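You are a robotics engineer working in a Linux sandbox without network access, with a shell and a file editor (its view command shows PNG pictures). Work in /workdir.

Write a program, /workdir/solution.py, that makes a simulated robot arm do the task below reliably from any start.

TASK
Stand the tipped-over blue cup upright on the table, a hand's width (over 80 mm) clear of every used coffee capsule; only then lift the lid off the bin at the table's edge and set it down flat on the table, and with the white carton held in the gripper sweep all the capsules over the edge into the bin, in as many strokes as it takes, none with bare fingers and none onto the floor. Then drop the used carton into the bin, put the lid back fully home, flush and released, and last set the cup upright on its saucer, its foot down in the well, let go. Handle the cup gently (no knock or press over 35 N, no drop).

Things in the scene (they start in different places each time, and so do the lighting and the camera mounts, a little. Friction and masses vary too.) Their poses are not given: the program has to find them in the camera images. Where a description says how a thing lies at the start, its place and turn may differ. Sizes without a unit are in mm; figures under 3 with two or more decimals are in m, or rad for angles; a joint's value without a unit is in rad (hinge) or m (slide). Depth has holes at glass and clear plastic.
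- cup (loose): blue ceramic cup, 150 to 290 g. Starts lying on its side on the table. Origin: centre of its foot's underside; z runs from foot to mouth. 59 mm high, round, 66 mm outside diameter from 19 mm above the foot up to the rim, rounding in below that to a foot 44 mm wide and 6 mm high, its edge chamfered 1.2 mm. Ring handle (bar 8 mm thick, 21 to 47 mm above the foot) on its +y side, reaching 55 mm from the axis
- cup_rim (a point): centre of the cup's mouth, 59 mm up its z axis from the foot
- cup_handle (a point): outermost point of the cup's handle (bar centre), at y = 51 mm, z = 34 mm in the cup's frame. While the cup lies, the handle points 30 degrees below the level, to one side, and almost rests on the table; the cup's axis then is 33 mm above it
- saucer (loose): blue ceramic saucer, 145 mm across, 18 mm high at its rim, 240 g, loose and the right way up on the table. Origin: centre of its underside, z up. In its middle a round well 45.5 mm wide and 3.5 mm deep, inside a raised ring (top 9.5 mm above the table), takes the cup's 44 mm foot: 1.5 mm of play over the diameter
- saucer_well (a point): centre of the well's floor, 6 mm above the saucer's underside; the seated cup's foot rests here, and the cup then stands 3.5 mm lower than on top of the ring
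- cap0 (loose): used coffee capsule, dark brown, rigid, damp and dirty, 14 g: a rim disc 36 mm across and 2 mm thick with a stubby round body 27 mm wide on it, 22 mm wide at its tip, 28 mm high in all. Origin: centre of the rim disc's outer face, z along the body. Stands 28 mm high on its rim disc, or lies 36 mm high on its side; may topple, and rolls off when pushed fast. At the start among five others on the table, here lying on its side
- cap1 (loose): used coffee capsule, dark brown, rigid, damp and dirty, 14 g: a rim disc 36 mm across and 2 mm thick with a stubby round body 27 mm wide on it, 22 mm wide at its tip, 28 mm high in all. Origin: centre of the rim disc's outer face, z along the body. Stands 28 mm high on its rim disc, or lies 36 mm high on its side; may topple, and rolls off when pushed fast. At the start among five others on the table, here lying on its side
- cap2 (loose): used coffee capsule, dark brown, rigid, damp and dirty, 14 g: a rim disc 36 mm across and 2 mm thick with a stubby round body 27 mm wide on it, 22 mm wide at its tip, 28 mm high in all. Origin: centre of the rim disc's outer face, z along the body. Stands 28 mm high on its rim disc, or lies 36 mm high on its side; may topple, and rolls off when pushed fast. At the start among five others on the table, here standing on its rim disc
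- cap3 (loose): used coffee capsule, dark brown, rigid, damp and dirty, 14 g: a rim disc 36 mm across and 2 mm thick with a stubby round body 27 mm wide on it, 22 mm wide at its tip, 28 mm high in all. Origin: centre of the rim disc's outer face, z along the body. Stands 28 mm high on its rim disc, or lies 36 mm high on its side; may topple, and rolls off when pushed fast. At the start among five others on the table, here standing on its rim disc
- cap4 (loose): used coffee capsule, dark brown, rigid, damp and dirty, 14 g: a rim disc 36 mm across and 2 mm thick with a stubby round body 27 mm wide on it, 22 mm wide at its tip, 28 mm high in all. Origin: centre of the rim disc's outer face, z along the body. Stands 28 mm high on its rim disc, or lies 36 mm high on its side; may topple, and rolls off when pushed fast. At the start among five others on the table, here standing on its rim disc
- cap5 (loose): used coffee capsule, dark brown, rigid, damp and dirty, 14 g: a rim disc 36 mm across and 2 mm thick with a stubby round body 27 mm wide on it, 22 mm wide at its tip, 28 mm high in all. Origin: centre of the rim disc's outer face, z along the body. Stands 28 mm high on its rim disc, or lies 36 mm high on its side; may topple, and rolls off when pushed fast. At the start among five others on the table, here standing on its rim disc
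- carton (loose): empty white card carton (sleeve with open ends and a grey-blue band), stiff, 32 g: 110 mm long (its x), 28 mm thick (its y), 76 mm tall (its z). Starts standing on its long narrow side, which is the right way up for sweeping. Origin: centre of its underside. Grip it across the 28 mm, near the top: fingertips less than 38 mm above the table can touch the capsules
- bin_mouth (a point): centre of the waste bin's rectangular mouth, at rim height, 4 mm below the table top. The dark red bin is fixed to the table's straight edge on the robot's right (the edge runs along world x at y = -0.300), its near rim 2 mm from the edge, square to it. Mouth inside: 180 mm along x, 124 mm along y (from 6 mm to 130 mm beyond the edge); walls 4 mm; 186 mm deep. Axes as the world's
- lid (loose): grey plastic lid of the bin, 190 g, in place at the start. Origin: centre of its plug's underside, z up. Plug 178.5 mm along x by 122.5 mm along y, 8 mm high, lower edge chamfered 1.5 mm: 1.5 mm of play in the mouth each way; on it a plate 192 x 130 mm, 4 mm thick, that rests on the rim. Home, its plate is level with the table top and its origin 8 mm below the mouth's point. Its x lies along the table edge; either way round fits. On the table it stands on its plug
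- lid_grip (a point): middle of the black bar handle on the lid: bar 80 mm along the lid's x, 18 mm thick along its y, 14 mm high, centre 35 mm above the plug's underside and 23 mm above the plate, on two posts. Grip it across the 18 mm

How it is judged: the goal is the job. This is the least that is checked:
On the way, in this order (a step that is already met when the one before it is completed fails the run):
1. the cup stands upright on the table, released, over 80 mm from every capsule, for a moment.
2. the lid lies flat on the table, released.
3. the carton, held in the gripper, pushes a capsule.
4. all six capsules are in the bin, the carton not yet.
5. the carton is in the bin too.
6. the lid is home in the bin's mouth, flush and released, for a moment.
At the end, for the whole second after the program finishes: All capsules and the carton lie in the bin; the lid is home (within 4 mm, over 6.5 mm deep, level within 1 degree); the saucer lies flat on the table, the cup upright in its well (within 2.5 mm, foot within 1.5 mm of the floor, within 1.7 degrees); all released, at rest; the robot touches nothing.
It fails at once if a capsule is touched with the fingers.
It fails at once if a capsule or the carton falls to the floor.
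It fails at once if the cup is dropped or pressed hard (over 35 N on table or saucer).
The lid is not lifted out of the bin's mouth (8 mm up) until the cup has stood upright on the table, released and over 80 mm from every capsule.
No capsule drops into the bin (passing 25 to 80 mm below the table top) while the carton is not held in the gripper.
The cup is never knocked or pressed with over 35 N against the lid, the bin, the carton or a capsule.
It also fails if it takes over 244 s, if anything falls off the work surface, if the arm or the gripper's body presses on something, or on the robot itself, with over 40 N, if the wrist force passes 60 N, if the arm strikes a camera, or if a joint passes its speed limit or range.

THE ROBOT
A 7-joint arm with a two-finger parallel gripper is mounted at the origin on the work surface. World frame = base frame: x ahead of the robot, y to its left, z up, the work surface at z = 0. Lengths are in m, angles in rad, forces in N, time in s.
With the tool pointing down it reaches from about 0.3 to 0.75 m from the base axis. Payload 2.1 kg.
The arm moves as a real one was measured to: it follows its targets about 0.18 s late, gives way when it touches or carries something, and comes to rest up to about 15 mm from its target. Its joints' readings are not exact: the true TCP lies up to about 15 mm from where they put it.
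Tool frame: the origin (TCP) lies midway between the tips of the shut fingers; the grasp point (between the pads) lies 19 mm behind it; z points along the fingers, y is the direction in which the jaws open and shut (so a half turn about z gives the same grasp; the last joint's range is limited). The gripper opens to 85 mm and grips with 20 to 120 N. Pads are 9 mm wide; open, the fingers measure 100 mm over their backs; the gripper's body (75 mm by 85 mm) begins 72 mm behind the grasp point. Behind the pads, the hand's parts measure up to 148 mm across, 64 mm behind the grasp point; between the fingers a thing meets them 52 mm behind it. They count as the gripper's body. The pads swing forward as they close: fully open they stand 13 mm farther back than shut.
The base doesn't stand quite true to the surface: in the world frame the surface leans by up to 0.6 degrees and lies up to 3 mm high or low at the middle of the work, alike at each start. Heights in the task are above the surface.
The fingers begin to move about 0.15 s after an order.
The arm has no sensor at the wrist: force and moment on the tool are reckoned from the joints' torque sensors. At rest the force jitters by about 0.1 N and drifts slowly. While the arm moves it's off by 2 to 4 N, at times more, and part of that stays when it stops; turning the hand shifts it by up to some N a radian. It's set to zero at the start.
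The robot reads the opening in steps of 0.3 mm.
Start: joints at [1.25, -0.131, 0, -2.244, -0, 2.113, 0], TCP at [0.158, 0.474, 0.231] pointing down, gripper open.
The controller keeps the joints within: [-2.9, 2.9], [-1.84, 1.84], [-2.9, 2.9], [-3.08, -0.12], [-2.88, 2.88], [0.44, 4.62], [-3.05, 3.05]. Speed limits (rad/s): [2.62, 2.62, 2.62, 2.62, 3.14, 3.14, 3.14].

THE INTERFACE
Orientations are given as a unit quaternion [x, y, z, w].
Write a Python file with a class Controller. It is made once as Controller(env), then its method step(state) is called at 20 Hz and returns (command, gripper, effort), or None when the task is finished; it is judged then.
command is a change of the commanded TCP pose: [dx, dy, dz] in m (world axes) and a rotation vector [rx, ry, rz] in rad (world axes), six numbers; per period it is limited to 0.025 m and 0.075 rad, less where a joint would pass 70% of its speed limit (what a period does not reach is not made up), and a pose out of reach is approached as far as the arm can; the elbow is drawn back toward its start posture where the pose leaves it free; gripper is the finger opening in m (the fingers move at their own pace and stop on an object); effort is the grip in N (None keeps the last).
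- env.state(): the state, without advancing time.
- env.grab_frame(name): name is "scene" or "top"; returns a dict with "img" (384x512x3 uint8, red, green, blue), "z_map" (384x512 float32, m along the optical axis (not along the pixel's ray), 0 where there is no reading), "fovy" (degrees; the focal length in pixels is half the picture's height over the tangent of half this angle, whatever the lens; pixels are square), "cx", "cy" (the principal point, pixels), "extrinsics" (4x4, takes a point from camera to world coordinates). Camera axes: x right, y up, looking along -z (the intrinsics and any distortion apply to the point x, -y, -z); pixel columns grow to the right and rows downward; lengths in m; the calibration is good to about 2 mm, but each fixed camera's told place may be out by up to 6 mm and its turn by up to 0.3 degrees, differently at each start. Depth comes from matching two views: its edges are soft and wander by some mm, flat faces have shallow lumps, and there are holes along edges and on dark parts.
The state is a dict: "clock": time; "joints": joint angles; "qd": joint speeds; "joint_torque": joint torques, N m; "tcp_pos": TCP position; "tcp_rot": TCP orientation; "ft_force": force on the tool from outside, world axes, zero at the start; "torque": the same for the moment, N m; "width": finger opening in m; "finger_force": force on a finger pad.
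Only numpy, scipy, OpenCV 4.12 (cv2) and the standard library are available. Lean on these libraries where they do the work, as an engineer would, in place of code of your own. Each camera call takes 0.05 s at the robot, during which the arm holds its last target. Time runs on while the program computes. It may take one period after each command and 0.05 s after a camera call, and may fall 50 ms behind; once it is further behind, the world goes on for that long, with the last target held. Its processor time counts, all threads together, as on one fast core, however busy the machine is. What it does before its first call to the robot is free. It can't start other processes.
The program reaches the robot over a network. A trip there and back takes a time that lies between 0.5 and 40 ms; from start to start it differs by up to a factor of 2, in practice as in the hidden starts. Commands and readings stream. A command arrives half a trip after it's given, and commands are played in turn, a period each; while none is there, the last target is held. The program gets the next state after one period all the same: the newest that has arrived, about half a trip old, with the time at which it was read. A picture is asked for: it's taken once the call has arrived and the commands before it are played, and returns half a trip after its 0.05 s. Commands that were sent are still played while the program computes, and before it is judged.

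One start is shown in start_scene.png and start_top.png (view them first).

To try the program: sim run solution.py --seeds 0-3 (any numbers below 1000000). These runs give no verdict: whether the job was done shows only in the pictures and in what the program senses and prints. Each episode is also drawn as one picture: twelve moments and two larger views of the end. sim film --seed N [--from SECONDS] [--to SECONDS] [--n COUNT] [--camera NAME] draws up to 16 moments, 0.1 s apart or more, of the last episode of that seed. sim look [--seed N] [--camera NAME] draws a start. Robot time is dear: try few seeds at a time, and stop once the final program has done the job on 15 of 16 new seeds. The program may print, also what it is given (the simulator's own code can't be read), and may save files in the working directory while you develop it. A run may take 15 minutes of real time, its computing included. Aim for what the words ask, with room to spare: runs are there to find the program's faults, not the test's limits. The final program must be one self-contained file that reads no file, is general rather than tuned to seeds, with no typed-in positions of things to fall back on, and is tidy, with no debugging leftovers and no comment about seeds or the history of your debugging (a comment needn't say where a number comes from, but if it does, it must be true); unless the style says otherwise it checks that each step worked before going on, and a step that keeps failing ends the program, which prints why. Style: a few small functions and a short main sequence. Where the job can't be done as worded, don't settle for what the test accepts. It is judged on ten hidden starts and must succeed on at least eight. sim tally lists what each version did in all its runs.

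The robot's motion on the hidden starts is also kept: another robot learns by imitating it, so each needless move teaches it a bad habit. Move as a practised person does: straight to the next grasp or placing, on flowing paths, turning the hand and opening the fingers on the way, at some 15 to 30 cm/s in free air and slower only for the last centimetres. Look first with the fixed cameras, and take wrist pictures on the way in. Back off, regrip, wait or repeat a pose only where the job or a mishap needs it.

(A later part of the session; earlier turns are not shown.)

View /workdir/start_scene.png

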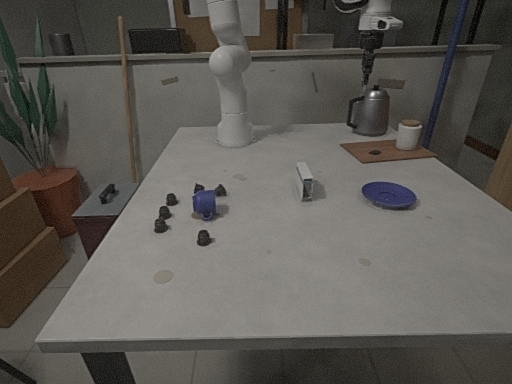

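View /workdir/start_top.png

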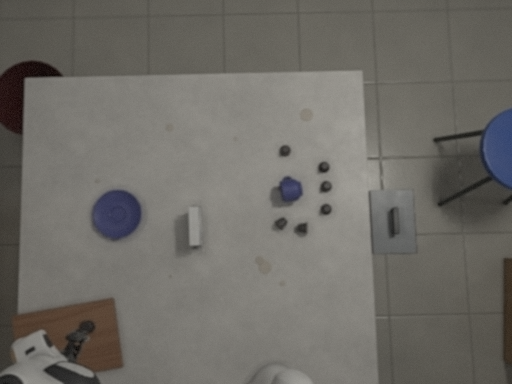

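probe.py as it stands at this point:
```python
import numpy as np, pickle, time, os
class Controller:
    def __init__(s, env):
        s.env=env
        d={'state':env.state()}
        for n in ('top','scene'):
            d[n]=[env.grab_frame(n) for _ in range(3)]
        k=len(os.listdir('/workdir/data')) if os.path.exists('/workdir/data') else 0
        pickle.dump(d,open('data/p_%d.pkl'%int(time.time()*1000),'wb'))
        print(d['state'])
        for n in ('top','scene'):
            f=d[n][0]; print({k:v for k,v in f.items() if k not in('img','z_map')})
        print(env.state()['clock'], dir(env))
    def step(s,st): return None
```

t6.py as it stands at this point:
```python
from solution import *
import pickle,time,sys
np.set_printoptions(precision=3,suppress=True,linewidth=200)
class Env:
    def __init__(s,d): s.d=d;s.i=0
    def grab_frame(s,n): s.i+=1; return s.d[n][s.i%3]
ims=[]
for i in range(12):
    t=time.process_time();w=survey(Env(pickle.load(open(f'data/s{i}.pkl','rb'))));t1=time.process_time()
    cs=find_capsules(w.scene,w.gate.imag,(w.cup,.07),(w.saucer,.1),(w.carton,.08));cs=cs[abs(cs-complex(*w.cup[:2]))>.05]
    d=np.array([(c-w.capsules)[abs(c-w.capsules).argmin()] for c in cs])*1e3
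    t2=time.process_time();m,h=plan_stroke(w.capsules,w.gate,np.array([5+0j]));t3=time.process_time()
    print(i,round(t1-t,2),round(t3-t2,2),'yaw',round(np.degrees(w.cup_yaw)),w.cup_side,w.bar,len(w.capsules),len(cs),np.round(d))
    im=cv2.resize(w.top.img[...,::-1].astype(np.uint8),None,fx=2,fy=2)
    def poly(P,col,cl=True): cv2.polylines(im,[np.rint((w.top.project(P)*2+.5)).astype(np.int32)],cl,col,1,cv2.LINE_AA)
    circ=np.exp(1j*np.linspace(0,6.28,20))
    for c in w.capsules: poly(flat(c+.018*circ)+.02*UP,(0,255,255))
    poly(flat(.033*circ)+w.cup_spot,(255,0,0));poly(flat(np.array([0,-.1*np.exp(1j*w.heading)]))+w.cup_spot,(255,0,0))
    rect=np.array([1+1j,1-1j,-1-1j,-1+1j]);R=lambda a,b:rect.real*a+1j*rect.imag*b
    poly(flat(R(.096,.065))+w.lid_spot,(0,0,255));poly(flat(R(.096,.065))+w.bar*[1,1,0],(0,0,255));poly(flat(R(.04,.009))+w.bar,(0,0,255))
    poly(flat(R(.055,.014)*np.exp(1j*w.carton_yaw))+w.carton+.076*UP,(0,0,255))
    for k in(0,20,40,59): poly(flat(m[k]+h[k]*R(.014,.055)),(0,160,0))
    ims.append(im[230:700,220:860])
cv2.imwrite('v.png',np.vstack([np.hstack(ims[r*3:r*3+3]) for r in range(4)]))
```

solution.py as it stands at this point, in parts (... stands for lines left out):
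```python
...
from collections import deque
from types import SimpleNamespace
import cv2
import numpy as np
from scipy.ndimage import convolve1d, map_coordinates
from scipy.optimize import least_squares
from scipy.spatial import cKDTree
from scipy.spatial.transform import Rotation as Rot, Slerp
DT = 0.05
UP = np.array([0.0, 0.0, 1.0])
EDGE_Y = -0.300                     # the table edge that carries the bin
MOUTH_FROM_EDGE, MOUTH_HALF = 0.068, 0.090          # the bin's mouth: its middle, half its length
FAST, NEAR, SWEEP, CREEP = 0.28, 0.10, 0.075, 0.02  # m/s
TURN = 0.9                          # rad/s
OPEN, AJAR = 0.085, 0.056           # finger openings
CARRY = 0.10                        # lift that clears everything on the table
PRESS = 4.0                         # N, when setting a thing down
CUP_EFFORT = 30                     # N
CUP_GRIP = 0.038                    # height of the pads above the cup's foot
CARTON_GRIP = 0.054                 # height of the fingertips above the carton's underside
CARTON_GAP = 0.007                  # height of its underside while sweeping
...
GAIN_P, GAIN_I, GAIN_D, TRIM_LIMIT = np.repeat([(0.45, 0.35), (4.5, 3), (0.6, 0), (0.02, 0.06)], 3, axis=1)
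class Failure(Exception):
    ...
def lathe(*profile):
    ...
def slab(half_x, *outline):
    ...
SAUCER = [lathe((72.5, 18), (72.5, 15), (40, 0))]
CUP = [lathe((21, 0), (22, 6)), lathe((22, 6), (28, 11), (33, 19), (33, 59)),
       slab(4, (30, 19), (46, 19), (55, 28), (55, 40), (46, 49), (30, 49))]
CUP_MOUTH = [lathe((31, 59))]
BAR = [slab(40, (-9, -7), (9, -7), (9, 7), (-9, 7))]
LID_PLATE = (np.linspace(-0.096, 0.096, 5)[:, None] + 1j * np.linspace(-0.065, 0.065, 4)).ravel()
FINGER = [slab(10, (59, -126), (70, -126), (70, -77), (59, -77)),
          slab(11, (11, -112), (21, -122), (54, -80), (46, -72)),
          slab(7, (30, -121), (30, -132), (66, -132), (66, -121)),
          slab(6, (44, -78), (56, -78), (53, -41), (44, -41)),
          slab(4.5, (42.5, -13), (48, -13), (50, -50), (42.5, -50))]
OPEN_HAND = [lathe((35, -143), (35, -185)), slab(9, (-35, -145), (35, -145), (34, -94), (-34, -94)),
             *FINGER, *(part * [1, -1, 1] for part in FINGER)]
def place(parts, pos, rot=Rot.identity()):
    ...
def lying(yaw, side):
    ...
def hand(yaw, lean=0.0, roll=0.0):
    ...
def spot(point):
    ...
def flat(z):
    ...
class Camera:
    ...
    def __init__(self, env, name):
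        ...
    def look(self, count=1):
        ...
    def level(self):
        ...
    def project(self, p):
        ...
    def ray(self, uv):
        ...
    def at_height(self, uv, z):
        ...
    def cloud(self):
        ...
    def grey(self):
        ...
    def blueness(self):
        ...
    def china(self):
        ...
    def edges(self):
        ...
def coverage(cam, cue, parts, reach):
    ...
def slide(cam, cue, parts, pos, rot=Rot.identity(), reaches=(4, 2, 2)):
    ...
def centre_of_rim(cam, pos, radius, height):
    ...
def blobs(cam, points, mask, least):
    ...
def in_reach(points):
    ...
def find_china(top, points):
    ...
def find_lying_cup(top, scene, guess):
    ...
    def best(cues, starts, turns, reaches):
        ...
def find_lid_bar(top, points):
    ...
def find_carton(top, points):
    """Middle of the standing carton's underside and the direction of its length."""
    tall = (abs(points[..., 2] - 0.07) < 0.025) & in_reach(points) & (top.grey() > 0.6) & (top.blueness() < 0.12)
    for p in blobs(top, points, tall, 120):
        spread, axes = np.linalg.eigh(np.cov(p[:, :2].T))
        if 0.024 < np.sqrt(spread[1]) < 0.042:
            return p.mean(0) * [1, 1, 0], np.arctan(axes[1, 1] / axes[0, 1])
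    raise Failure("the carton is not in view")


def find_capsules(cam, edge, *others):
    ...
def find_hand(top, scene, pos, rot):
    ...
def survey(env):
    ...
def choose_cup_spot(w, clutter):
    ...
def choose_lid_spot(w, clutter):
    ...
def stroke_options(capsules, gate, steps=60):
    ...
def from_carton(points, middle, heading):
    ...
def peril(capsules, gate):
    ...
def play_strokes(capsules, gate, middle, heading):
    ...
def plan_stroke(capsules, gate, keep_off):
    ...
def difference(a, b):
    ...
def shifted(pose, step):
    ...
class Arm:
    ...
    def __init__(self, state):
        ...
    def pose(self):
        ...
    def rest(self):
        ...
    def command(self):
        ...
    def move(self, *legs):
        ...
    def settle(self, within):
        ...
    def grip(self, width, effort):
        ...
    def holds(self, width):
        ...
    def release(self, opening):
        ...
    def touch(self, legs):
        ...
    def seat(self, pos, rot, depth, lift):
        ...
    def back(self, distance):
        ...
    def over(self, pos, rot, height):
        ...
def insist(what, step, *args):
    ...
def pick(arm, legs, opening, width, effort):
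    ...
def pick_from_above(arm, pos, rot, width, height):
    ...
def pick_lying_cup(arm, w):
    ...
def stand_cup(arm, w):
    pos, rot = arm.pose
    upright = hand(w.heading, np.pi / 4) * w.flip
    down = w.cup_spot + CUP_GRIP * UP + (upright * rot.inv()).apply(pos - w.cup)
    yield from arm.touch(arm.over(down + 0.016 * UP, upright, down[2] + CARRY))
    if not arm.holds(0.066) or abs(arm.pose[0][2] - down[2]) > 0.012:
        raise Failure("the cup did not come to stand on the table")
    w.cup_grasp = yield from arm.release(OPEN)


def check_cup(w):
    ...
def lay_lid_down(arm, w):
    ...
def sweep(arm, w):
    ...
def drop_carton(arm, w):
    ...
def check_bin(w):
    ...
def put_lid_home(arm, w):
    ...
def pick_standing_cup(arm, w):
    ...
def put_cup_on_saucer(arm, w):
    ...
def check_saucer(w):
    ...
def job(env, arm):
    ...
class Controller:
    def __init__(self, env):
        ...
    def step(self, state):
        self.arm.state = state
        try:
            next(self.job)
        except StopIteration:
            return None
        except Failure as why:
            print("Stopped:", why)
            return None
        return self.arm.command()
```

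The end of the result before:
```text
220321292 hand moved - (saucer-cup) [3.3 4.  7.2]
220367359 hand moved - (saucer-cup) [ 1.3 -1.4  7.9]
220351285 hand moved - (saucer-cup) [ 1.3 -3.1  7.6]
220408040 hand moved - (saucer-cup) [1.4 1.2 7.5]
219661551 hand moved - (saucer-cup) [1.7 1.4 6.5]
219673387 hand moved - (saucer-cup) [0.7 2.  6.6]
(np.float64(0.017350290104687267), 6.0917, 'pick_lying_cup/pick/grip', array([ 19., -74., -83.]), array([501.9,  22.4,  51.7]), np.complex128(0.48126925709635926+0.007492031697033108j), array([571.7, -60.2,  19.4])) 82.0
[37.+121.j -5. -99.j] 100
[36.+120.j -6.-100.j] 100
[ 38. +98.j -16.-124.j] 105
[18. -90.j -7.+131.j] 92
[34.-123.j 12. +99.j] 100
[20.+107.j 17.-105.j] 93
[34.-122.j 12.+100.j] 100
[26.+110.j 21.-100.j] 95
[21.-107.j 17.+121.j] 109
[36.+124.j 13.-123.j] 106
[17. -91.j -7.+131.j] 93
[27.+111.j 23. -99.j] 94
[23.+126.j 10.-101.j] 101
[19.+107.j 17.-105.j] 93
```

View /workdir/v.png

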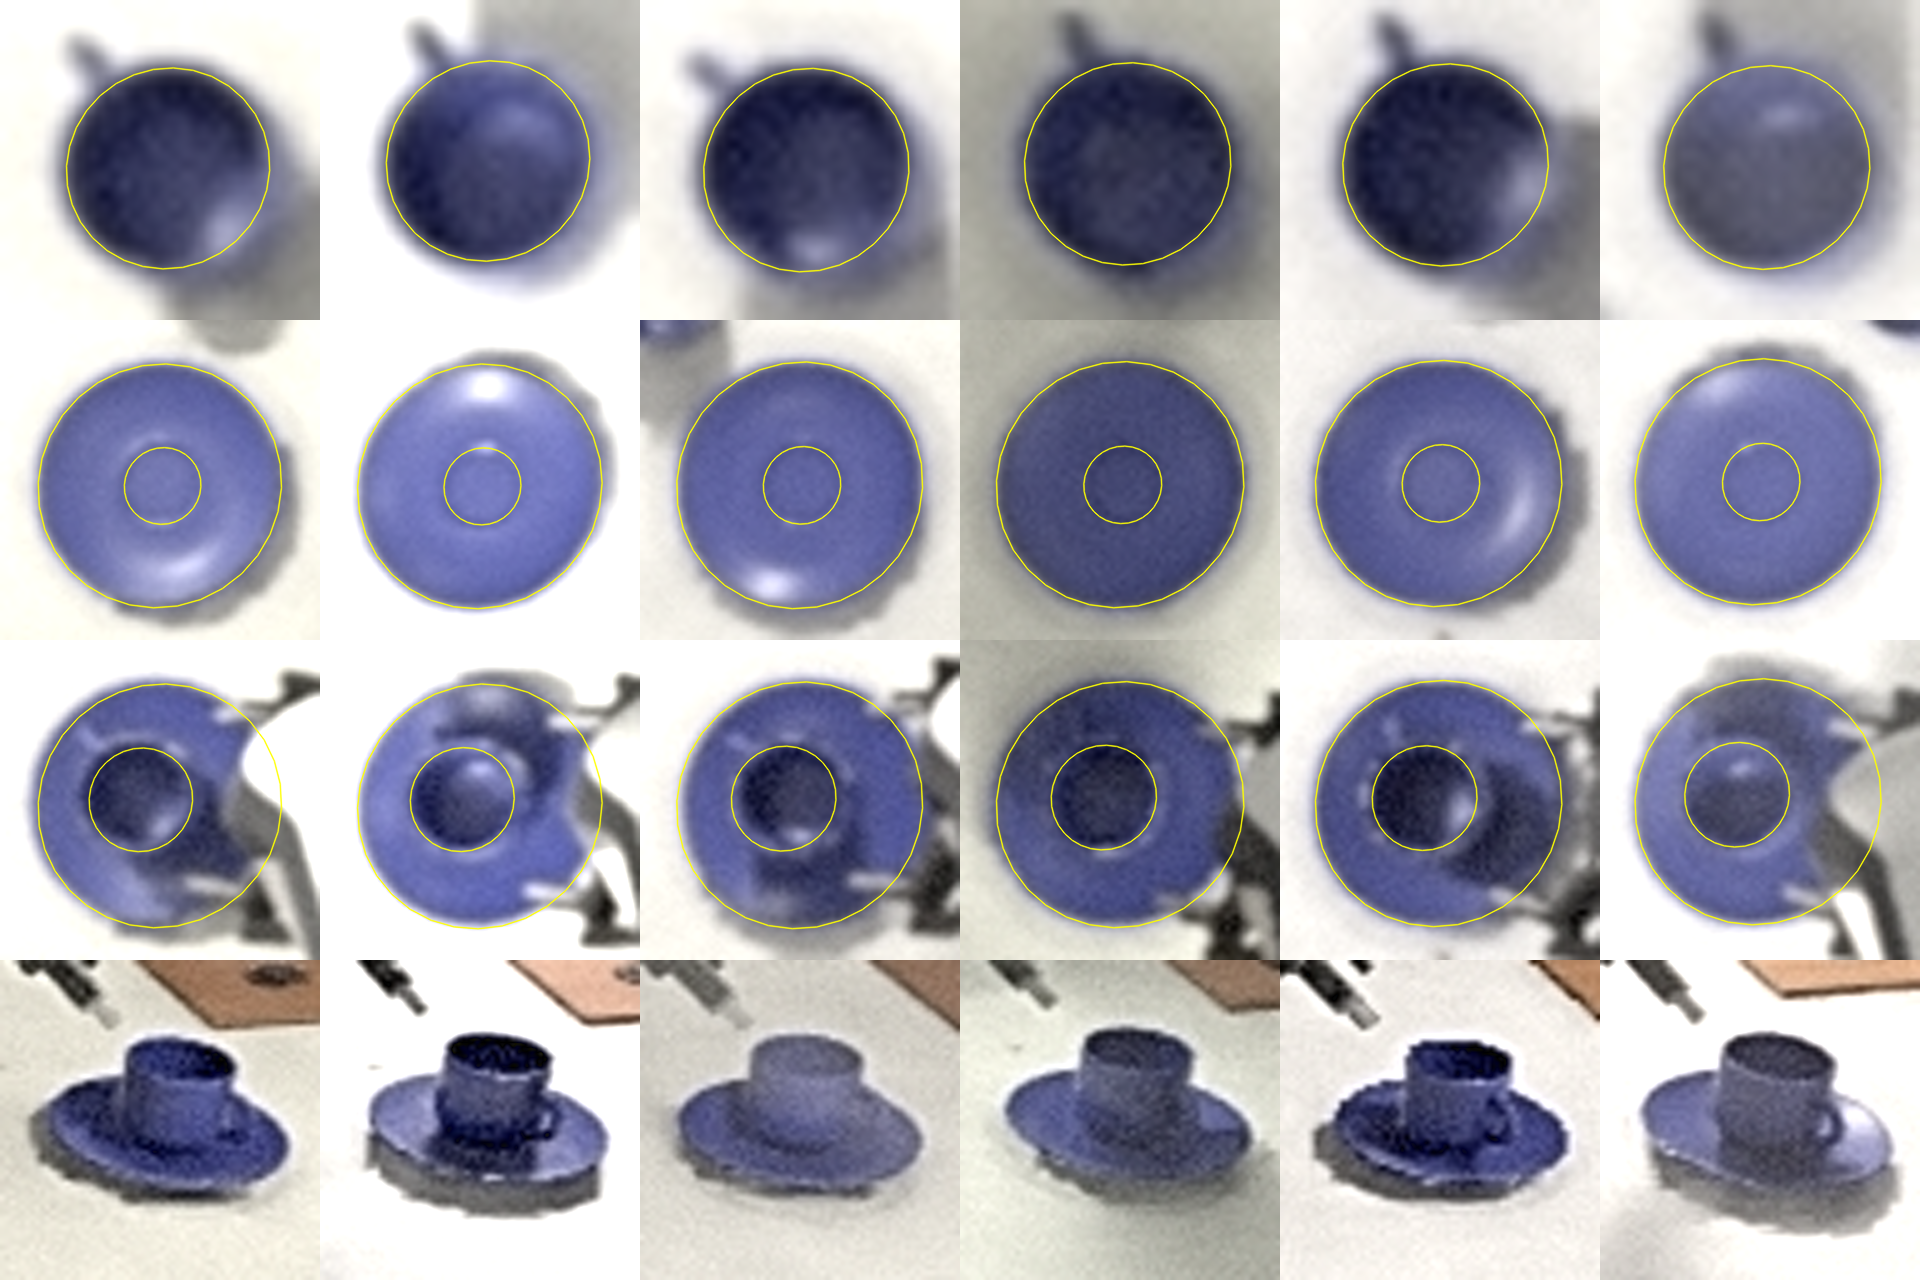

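```bash
cd /workdir; python3 - <<'E'
s=open('solution.py').read()
def rep(a,b):
    global s
    assert a in s,a
    s=s.replace(a,b)
rep("upright, down[2] + CARRY))","upright, down[2] + CARRY + 0.015))")
rep("(top.grey() > 0.6) & (top.blueness()","(top.grey() > 0.5) & (top.blueness()")
rep("        except StopIteration:\n            return None","        except StopIteration:\n            print(\"Done\")\n            return None")
open('solution.py','w').write(s)
E
sim run probe.py --seeds 200-223 | grep -c ran; i=12; for f in $(ls data/p_*); do mv $f data/s$i.pkl; i=$((i+1)); done
sed -i 's/for i in range(12):/for i in range(12,36):/; s/ims\[r\*3:r\*3+3\]) for r in range(4)\]))/ims[r*4:r*4+4]) for r in range(6)]))/; s/ims.append(im\[230:700,220:860\])/poly(np.array([w.cup,w.cup+lying(w.cup_yaw,w.cup_side).apply([0,0,.07])]),(0,255,0));ims.append(cv2.resize(im[230:700,200:860],None,fx=.75,fy=.75,interpolation=cv2.INTER_AREA))/' t6.py; rm v.png; OMP_NUM_THREADS=1 python3 t6.py | cut -c1-62
```

View /workdir/v.png

```text
24
12 0.38 0.03 yaw 100 1 [ 0.517 -0.367  0.023] 6 6 [ -1. -2.j  
13 0.31 0.03 yaw 88 1 [ 0.554 -0.372  0.023] 6 6 [2.-0.j 2.+3.
14 0.35 0.04 yaw 84 1 [ 0.536 -0.357  0.023] 6 6 [ 5.+1.j  2.-
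15 0.35 0.04 yaw 98 1 [ 0.504 -0.361  0.023] 6 6 [-3.-0.j  0.-
16 0.32 0.03 yaw 72 1 [ 0.541 -0.373  0.023] 6 6 [ 3.+3.j  1.+
17 0.31 0.03 yaw 92 1 [ 0.519 -0.367  0.023] 6 6 [2.-1.j 5.-0.
18 0.32 0.02 yaw 70 1 [ 0.476 -0.364  0.023] 6 6 [ 0.+2.j -1.+
19 0.33 0.03 yaw 94 1 [ 0.547 -0.365  0.023] 6 6 [ 0.-2.j -4.-
20 0.32 0.03 yaw 98 1 [ 0.533 -0.368  0.023] 6 6 [-2.-3.j -0.+
21 0.31 0.02 yaw 90 1 [ 0.487 -0.377  0.023] 6 6 [ 2.+4.j  2.-
22 0.35 0.03 yaw 78 1 [ 0.472 -0.376  0.023] 6 6 [-2.-2.j -0.+
23 0.32 0.02 yaw 98 1 [ 0.5   -0.369  0.023] 6 6 [ 4.+1.j  5.-
24 0.37 0.04 yaw 106 1 [ 0.538 -0.369  0.023] 6 6 [2.+4.j 0.-0
25 0.39 0.03 yaw 86 1 [ 0.531 -0.363  0.023] 6 6 [-1.-2.j -1.-
26 0.33 0.02 yaw 96 1 [ 0.495 -0.353  0.023] 6 6 [ 5.+4.j  2.-
27 0.34 0.03 yaw 102 1 [ 0.532 -0.365  0.023] 6 6 [ 3.+1.j  1.
28 0.34 0.04 yaw 92 1 [ 0.551 -0.364  0.023] 6 6 [3.+1.j 2.-2.
29 0.33 0.05 yaw 90 1 [ 0.531 -0.37   0.023] 6 6 [ 1.-5.j  2.-
30 0.46 0.03 yaw 94 1 [ 0.513 -0.348  0.023] 6 6 [-1.-0.j -2.+
31 0.33 0.04 yaw 100 1 [ 0.527 -0.358  0.023] 6 6 [-2.+1.j -4.
32 0.42 0.03 yaw 114 1 [ 0.473 -0.348  0.023] 6 6 [ 2.-2.j  3.
33 0.37 0.03 yaw 96 1 [ 0.527 -0.364  0.023] 6 6 [ 5.-3.j  3.-
34 0.32 0.03 yaw 98 1 [ 0.544 -0.372  0.023] 6 6 [3.-1.j 1.-2.
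35 0.34 0.03 yaw 92 1 [ 0.481 -0.36   0.023] 6 6 [  0.-2.j   4
```

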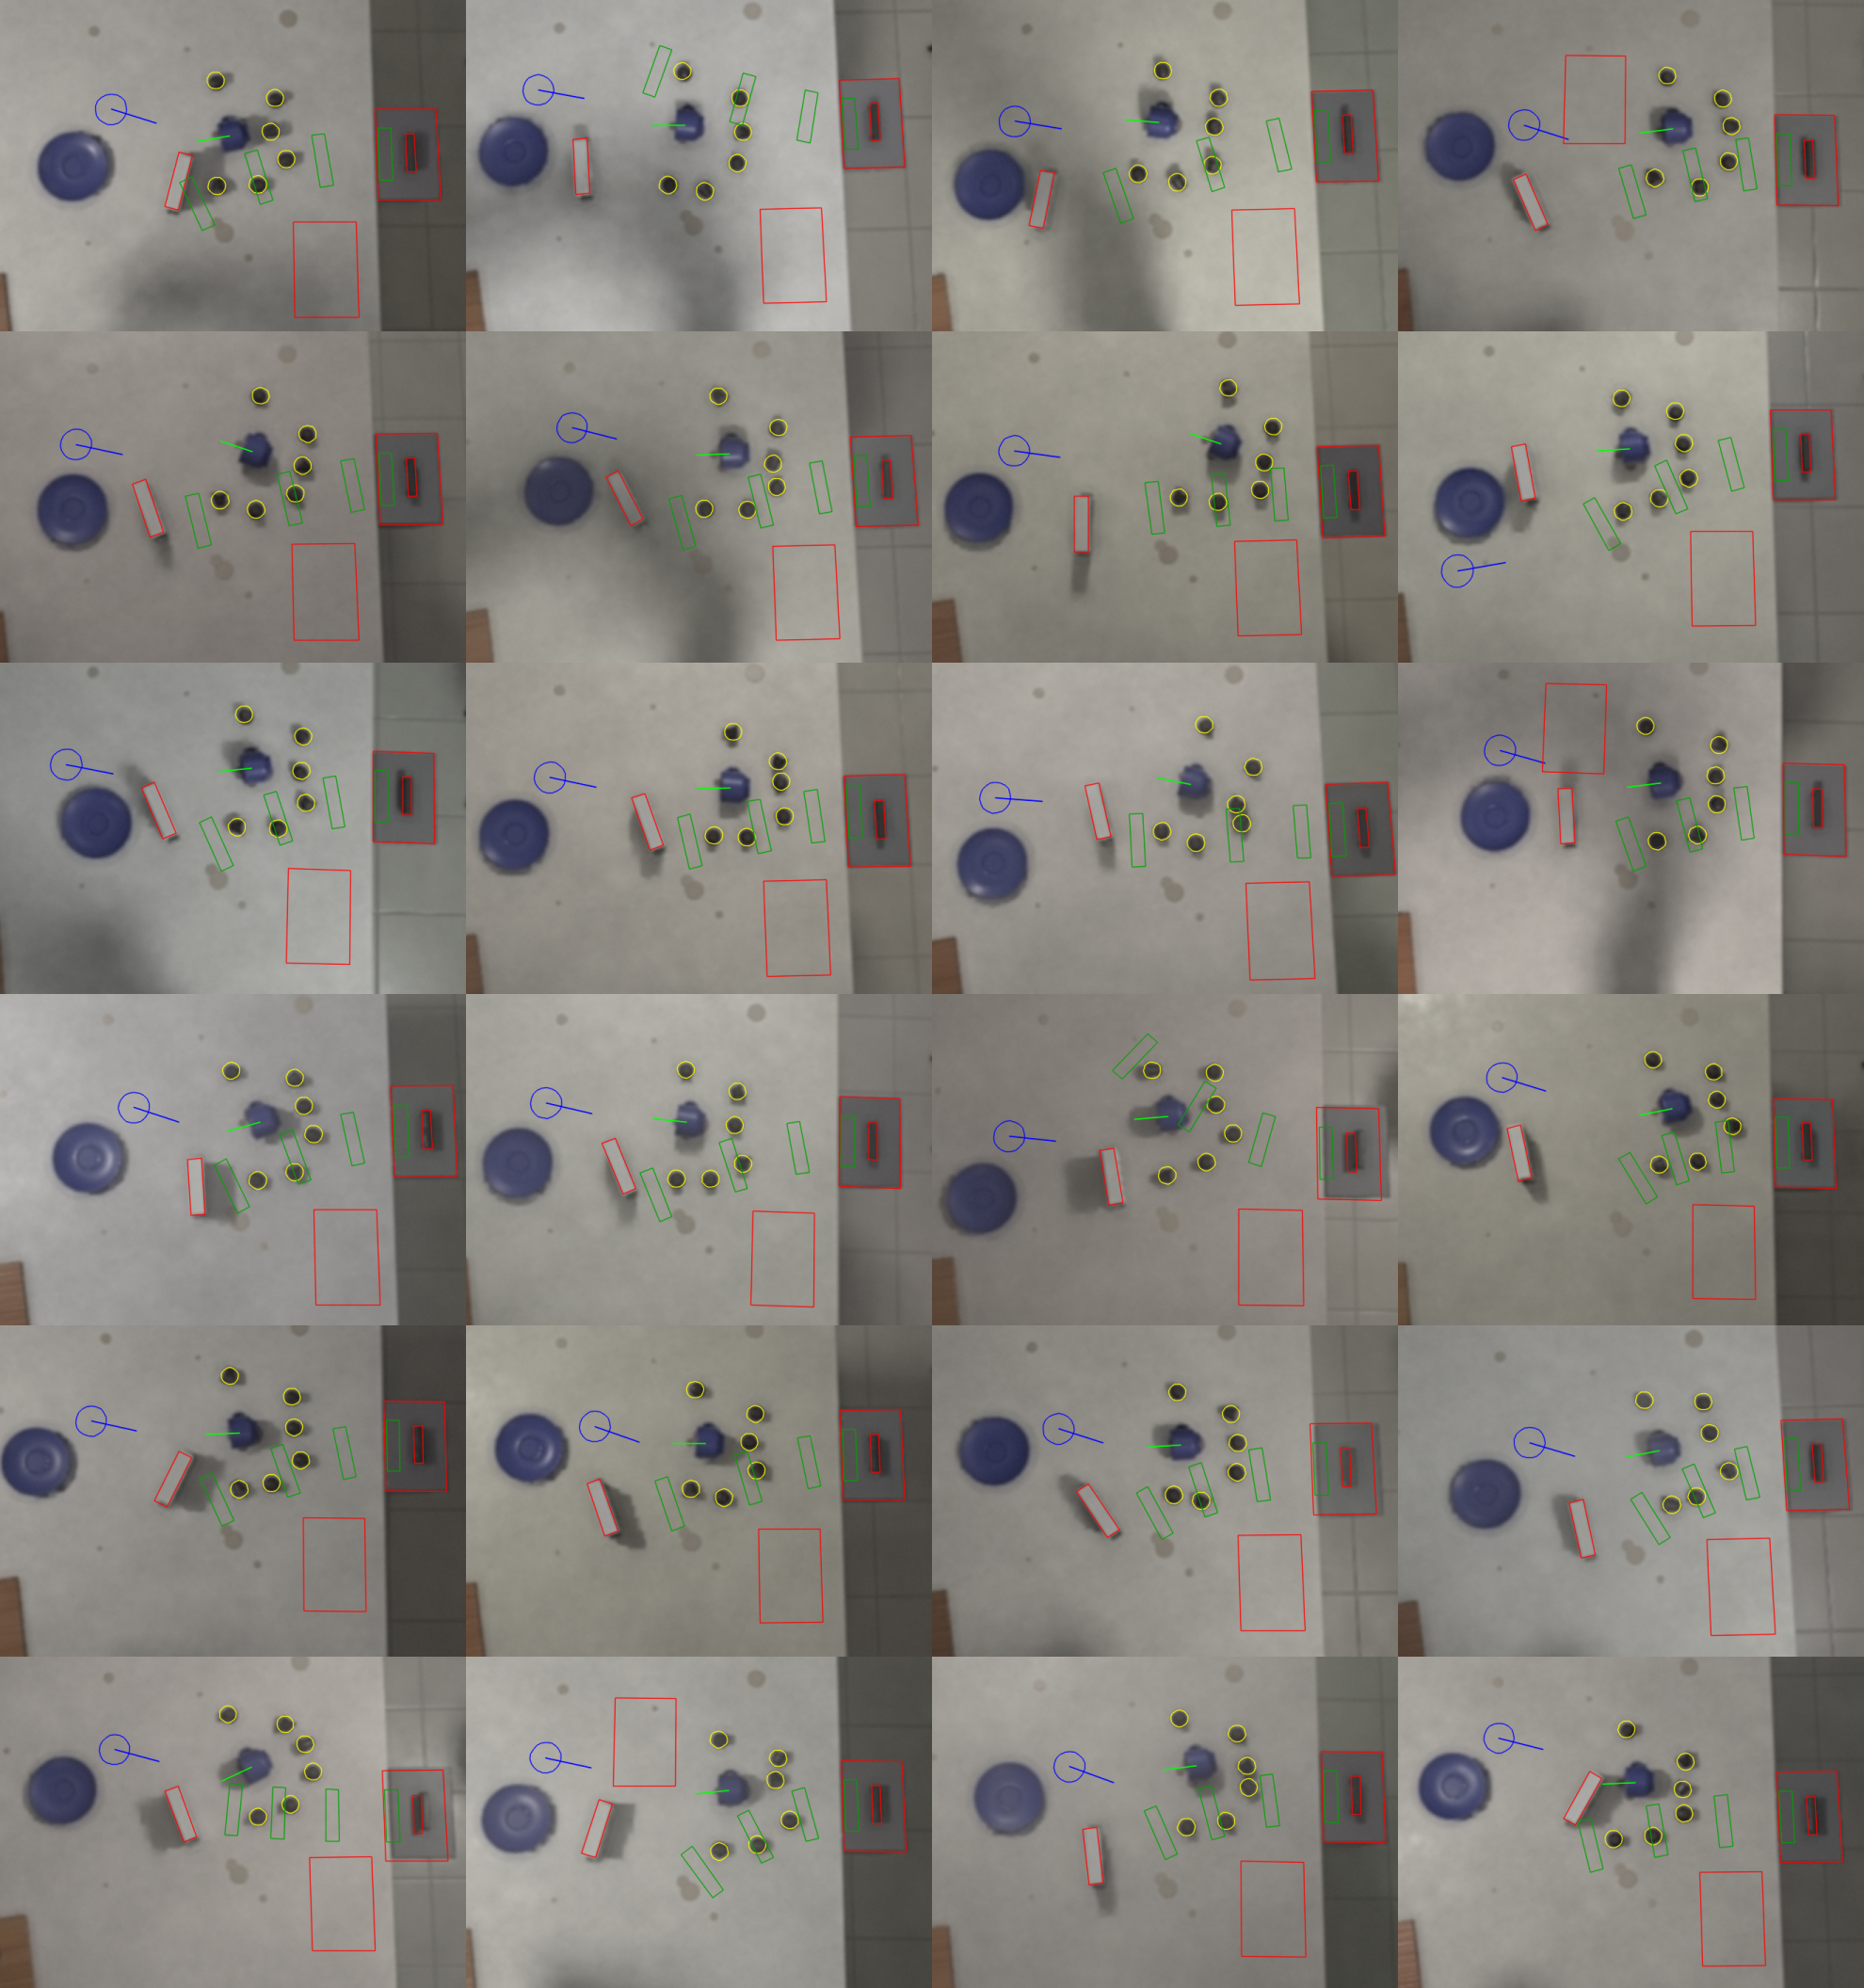

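```bash
cd /workdir; cat > t15.py <<'E'
from solution import *
import pickle
np.set_printoptions(precision=0,suppress=True,linewidth=200)
class Env:
    def __init__(s,d): s.d=d;s.i=0
    def grab_frame(s,n): s.i+=1; return s.d[n][s.i%3]
rng=np.random.default_rng(0)
def fill(parts,n=1500):
    o=[]
    for p in parts:
        i=rng.integers(len(p),size=(n,2));a=rng.random((n,1));o+=[p,p[i[:,0]]*a+p[i[:,1]]*(1-a)]
    return np.vstack(o)
H=fill(OPEN_HAND+[slab(19,(-55,-72),(55,-72),(30,-125),(-30,-125)),slab(14,(-74,-77),(74,-77),(74,-130),(-74,-130)),np.vstack([lathe((38,-143),(38,-190)),slab(19,(-42,-91),(42,-91))])])
def box(P,c,yaw,half): q=Rot.from_euler('z',-yaw).apply(P-c);e=abs(q)-half;return (np.linalg.norm(np.maximum(e,0),axis=1)+np.minimum(e.max(1),0)).min()
for i in range(36):
    w=survey(Env(pickle.load(open(f'data/s{i}.pkl','rb'))));o=[]
    for lean in(45,38,30,22):
        r=hand(w.cup_yaw,-np.radians(lean),-.17);o.append(box(r.apply(H)+w.cup+.021*r.apply(UP),w.carton,w.carton_yaw,[.055,.014,.076]))
    P=w.top.cloud();out=EDGE_Y-P[...,1]
    m=(abs(out-.068)<.04)&(abs(P[...,2]-.028)<.015);b=P[m].mean(0)
    pl=P[(out>.03)&(out<.16)&(abs(P[...,2])<.045)&(abs(P[...,0]-b[0])<.13)]
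    Q=w.scene.cloud();o2=EDGE_Y-Q[...,1];b2=Q[(abs(o2-.068)<.04)&(abs(Q[...,2]-.028)<.012)&(abs(Q[...,0]-b[0])<.08)].mean(0)
    tb=P[(abs(P[...,2])<.012)&(P[...,0]>.15)&(P[...,0]<.85)&(abs(P[...,0]-b[0])>.13)&(abs(out)<.05)];ey=2*tb[:,1].mean()+.25
    print(i,np.array(o)*1e3,'rgb-depth',(w.bar-b)[:2]*1e3,'plate x',round((pl[:,0].mean()-b[0])*1e3),'scene',(b2-b)[:2]*1e3,'edge-bar %.0f  edge-rgb %.0f'%((ey-b[1])*1e3,(ey-w.bar[1])*1e3),m.sum(),w.cup_spot[:2]*1e3)
E
OMP_NUM_THREADS=1 python3 t15.py
```

```text
0 [29. 43. 60. 77.] rgb-depth [ 1. -0.] plate x -1 scene [ 3. -1.] edge-bar 78  edge-rgb 78 151 [582. 350.]
1 [118. 126. 137. 149.] rgb-depth [-4. -1.] plate x -6 scene [-8.  1.] edge-bar 78  edge-rgb 79 198 [547. 304.]
2 [120. 138. 160. 181.] rgb-depth [ 1. -1.] plate x -3 scene [2. 0.] edge-bar 79  edge-rgb 80 218 [583. 366.]
3 [102. 104. 109. 115.] rgb-depth [0. 2.] plate x -3 scene [0. 4.] edge-bar 80  edge-rgb 78 162 [566. 326.]
4 [78. 83. 91. 99.] rgb-depth [-2.  1.] plate x -6 scene [2. 1.] edge-bar 78  edge-rgb 78 181 [629. 268.]
5 [ 92.  99. 108. 119.] rgb-depth [ 1. -1.] plate x -1 scene [ 6. -1.] edge-bar 79  edge-rgb 80 182 [578. 272.]
6 [54. 59. 68. 79.] rgb-depth [2. 1.] plate x 0 scene [ 0. -1.] edge-bar 79  edge-rgb 78 184 [584. 289.]
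7 [ 91.  99. 110. 123.] rgb-depth [-2. -2.] plate x -6 scene [-2. -1.] edge-bar 76  edge-rgb 78 181 [536. 395.]
8 [39. 49. 62. 75.] rgb-depth [1. 2.] plate x -3 scene [-2.  2.] edge-bar 77  edge-rgb 75 202 [609. 309.]
9 [ 96. 115. 138. 158.] rgb-depth [ 1. -2.] plate x -2 scene [1. 0.] edge-bar 78  edge-rgb 80 194 [470. 406.]
10 [ 98. 115. 137. 153.] rgb-depth [ 1. -2.] plate x 1 scene [ 4. -3.] edge-bar 76  edge-rgb 79 140 [547. 445.]
11 [49. 54. 64. 75.] rgb-depth [3. 4.] plate x -2 scene [6. 3.] edge-bar 79  edge-rgb 76 162 [592. 294.]
12 [ 4. 14. 25. 36.] rgb-depth [ 3. -0.] plate x 0 scene [7. 2.] edge-bar 78  edge-rgb 78 189 [610. 257.]
13 [ 71.  91. 112. 129.] rgb-depth [ 0. -2.] plate x -3 scene [ 1. -1.] edge-bar 77  edge-rgb 79 183 [640. 341.]
14 [111. 125. 139. 152.] rgb-depth [1. 3.] plate x -1 scene [1. 3.] edge-bar 79  edge-rgb 76 179 [580. 336.]
15 [171. 187. 208. 230.] rgb-depth [-2.  2.] plate x -6 scene [-3. -2.] edge-bar 78  edge-rgb 77 257 [573. 240.]
16 [104. 112. 122. 133.] rgb-depth [-5.  1.] plate x -7 scene [-3.  7.] edge-bar 80  edge-rgb 79 170 [617. 326.]
17 [ 91. 109. 129. 142.] rgb-depth [1. 0.] plate x -4 scene [4. 3.] edge-bar 78  edge-rgb 78 231 [648. 297.]
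18 [172. 179. 189. 200.] rgb-depth [-3.  1.] plate x -3 scene [-1.  1.] edge-bar 79  edge-rgb 79 194 [579. 347.]
19 [ 76.  96. 117. 135.] rgb-depth [-1.  3.] plate x -2 scene [-0.  2.] edge-bar 78  edge-rgb 75 185 [307. 357.]
20 [ 68.  87. 106. 123.] rgb-depth [-1.  1.] plate x -4 scene [1. 1.] edge-bar 78  edge-rgb 77 213 [580. 345.]
21 [51. 67. 84. 98.] rgb-depth [1. 2.] plate x 3 scene [8. 2.] edge-bar 80  edge-rgb 78 166 [590. 308.]
22 [ 60.  78.  90. 104.] rgb-depth [-2. -1.] plate x -2 scene [3. 1.] edge-bar 77  edge-rgb 78 188 [557. 384.]
23 [ 59.  77.  97. 114.] rgb-depth [2. 0.] plate x -1 scene [ 4. -0.] edge-bar 78  edge-rgb 78 184 [608. 296.]
24 [32. 45. 62. 78.] rgb-depth [-0.  1.] plate x -3 scene [4. 2.] edge-bar 79  edge-rgb 77 195 [592. 239.]
25 [33. 44. 57. 69.] rgb-depth [-1.  3.] plate x -2 scene [2. 3.] edge-bar 82  edge-rgb 79 175 [590. 331.]
26 [27. 39. 51. 64.] rgb-depth [-9. 16.] plate x -5 scene [-3.  0.] edge-bar 78  edge-rgb 62 178 [520. 360.]
27 [174. 191. 212. 236.] rgb-depth [3. 0.] plate x 1 scene [5. 4.] edge-bar 79  edge-rgb 78 150 [664. 287.]
28 [18. 26. 38. 52.] rgb-depth [1. 0.] plate x -2 scene [ 6. -1.] edge-bar 78  edge-rgb 78 177 [597. 328.]
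29 [ 96. 113. 134. 152.] rgb-depth [1. 1.] plate x 1 scene [ 5. -1.] edge-bar 79  edge-rgb 78 182 [595. 219.]
30 [ 77.  92. 104. 116.] rgb-depth [1. 9.] plate x -3 scene [-3. -2.] edge-bar 75  edge-rgb 66 171 [603. 250.]
31 [ 67.  82. 100. 115.] rgb-depth [5. 2.] plate x 0 scene [-1. -0.] edge-bar 75  edge-rgb 73 182 [587. 240.]
32 [43. 60. 77. 94.] rgb-depth [-4. 14.] plate x 3 scene [3. 3.] edge-bar 78  edge-rgb 64 168 [620. 291.]
33 [104. 124. 147. 167.] rgb-depth [-2. -1.] plate x -5 scene [ 3. -3.] edge-bar 77  edge-rgb 78 164 [624. 330.]
34 [112. 127. 147. 165.] rgb-depth [-4. -3.] plate x -5 scene [-2. -0.] edge-bar 75  edge-rgb 78 196 [600. 227.]
35 [ 2. 11. 21. 32.] rgb-depth [-1. -1.] plate x -3 scene [-2. -2.] edge-bar 77  edge-rgb 78 171 [659. 304.]
```

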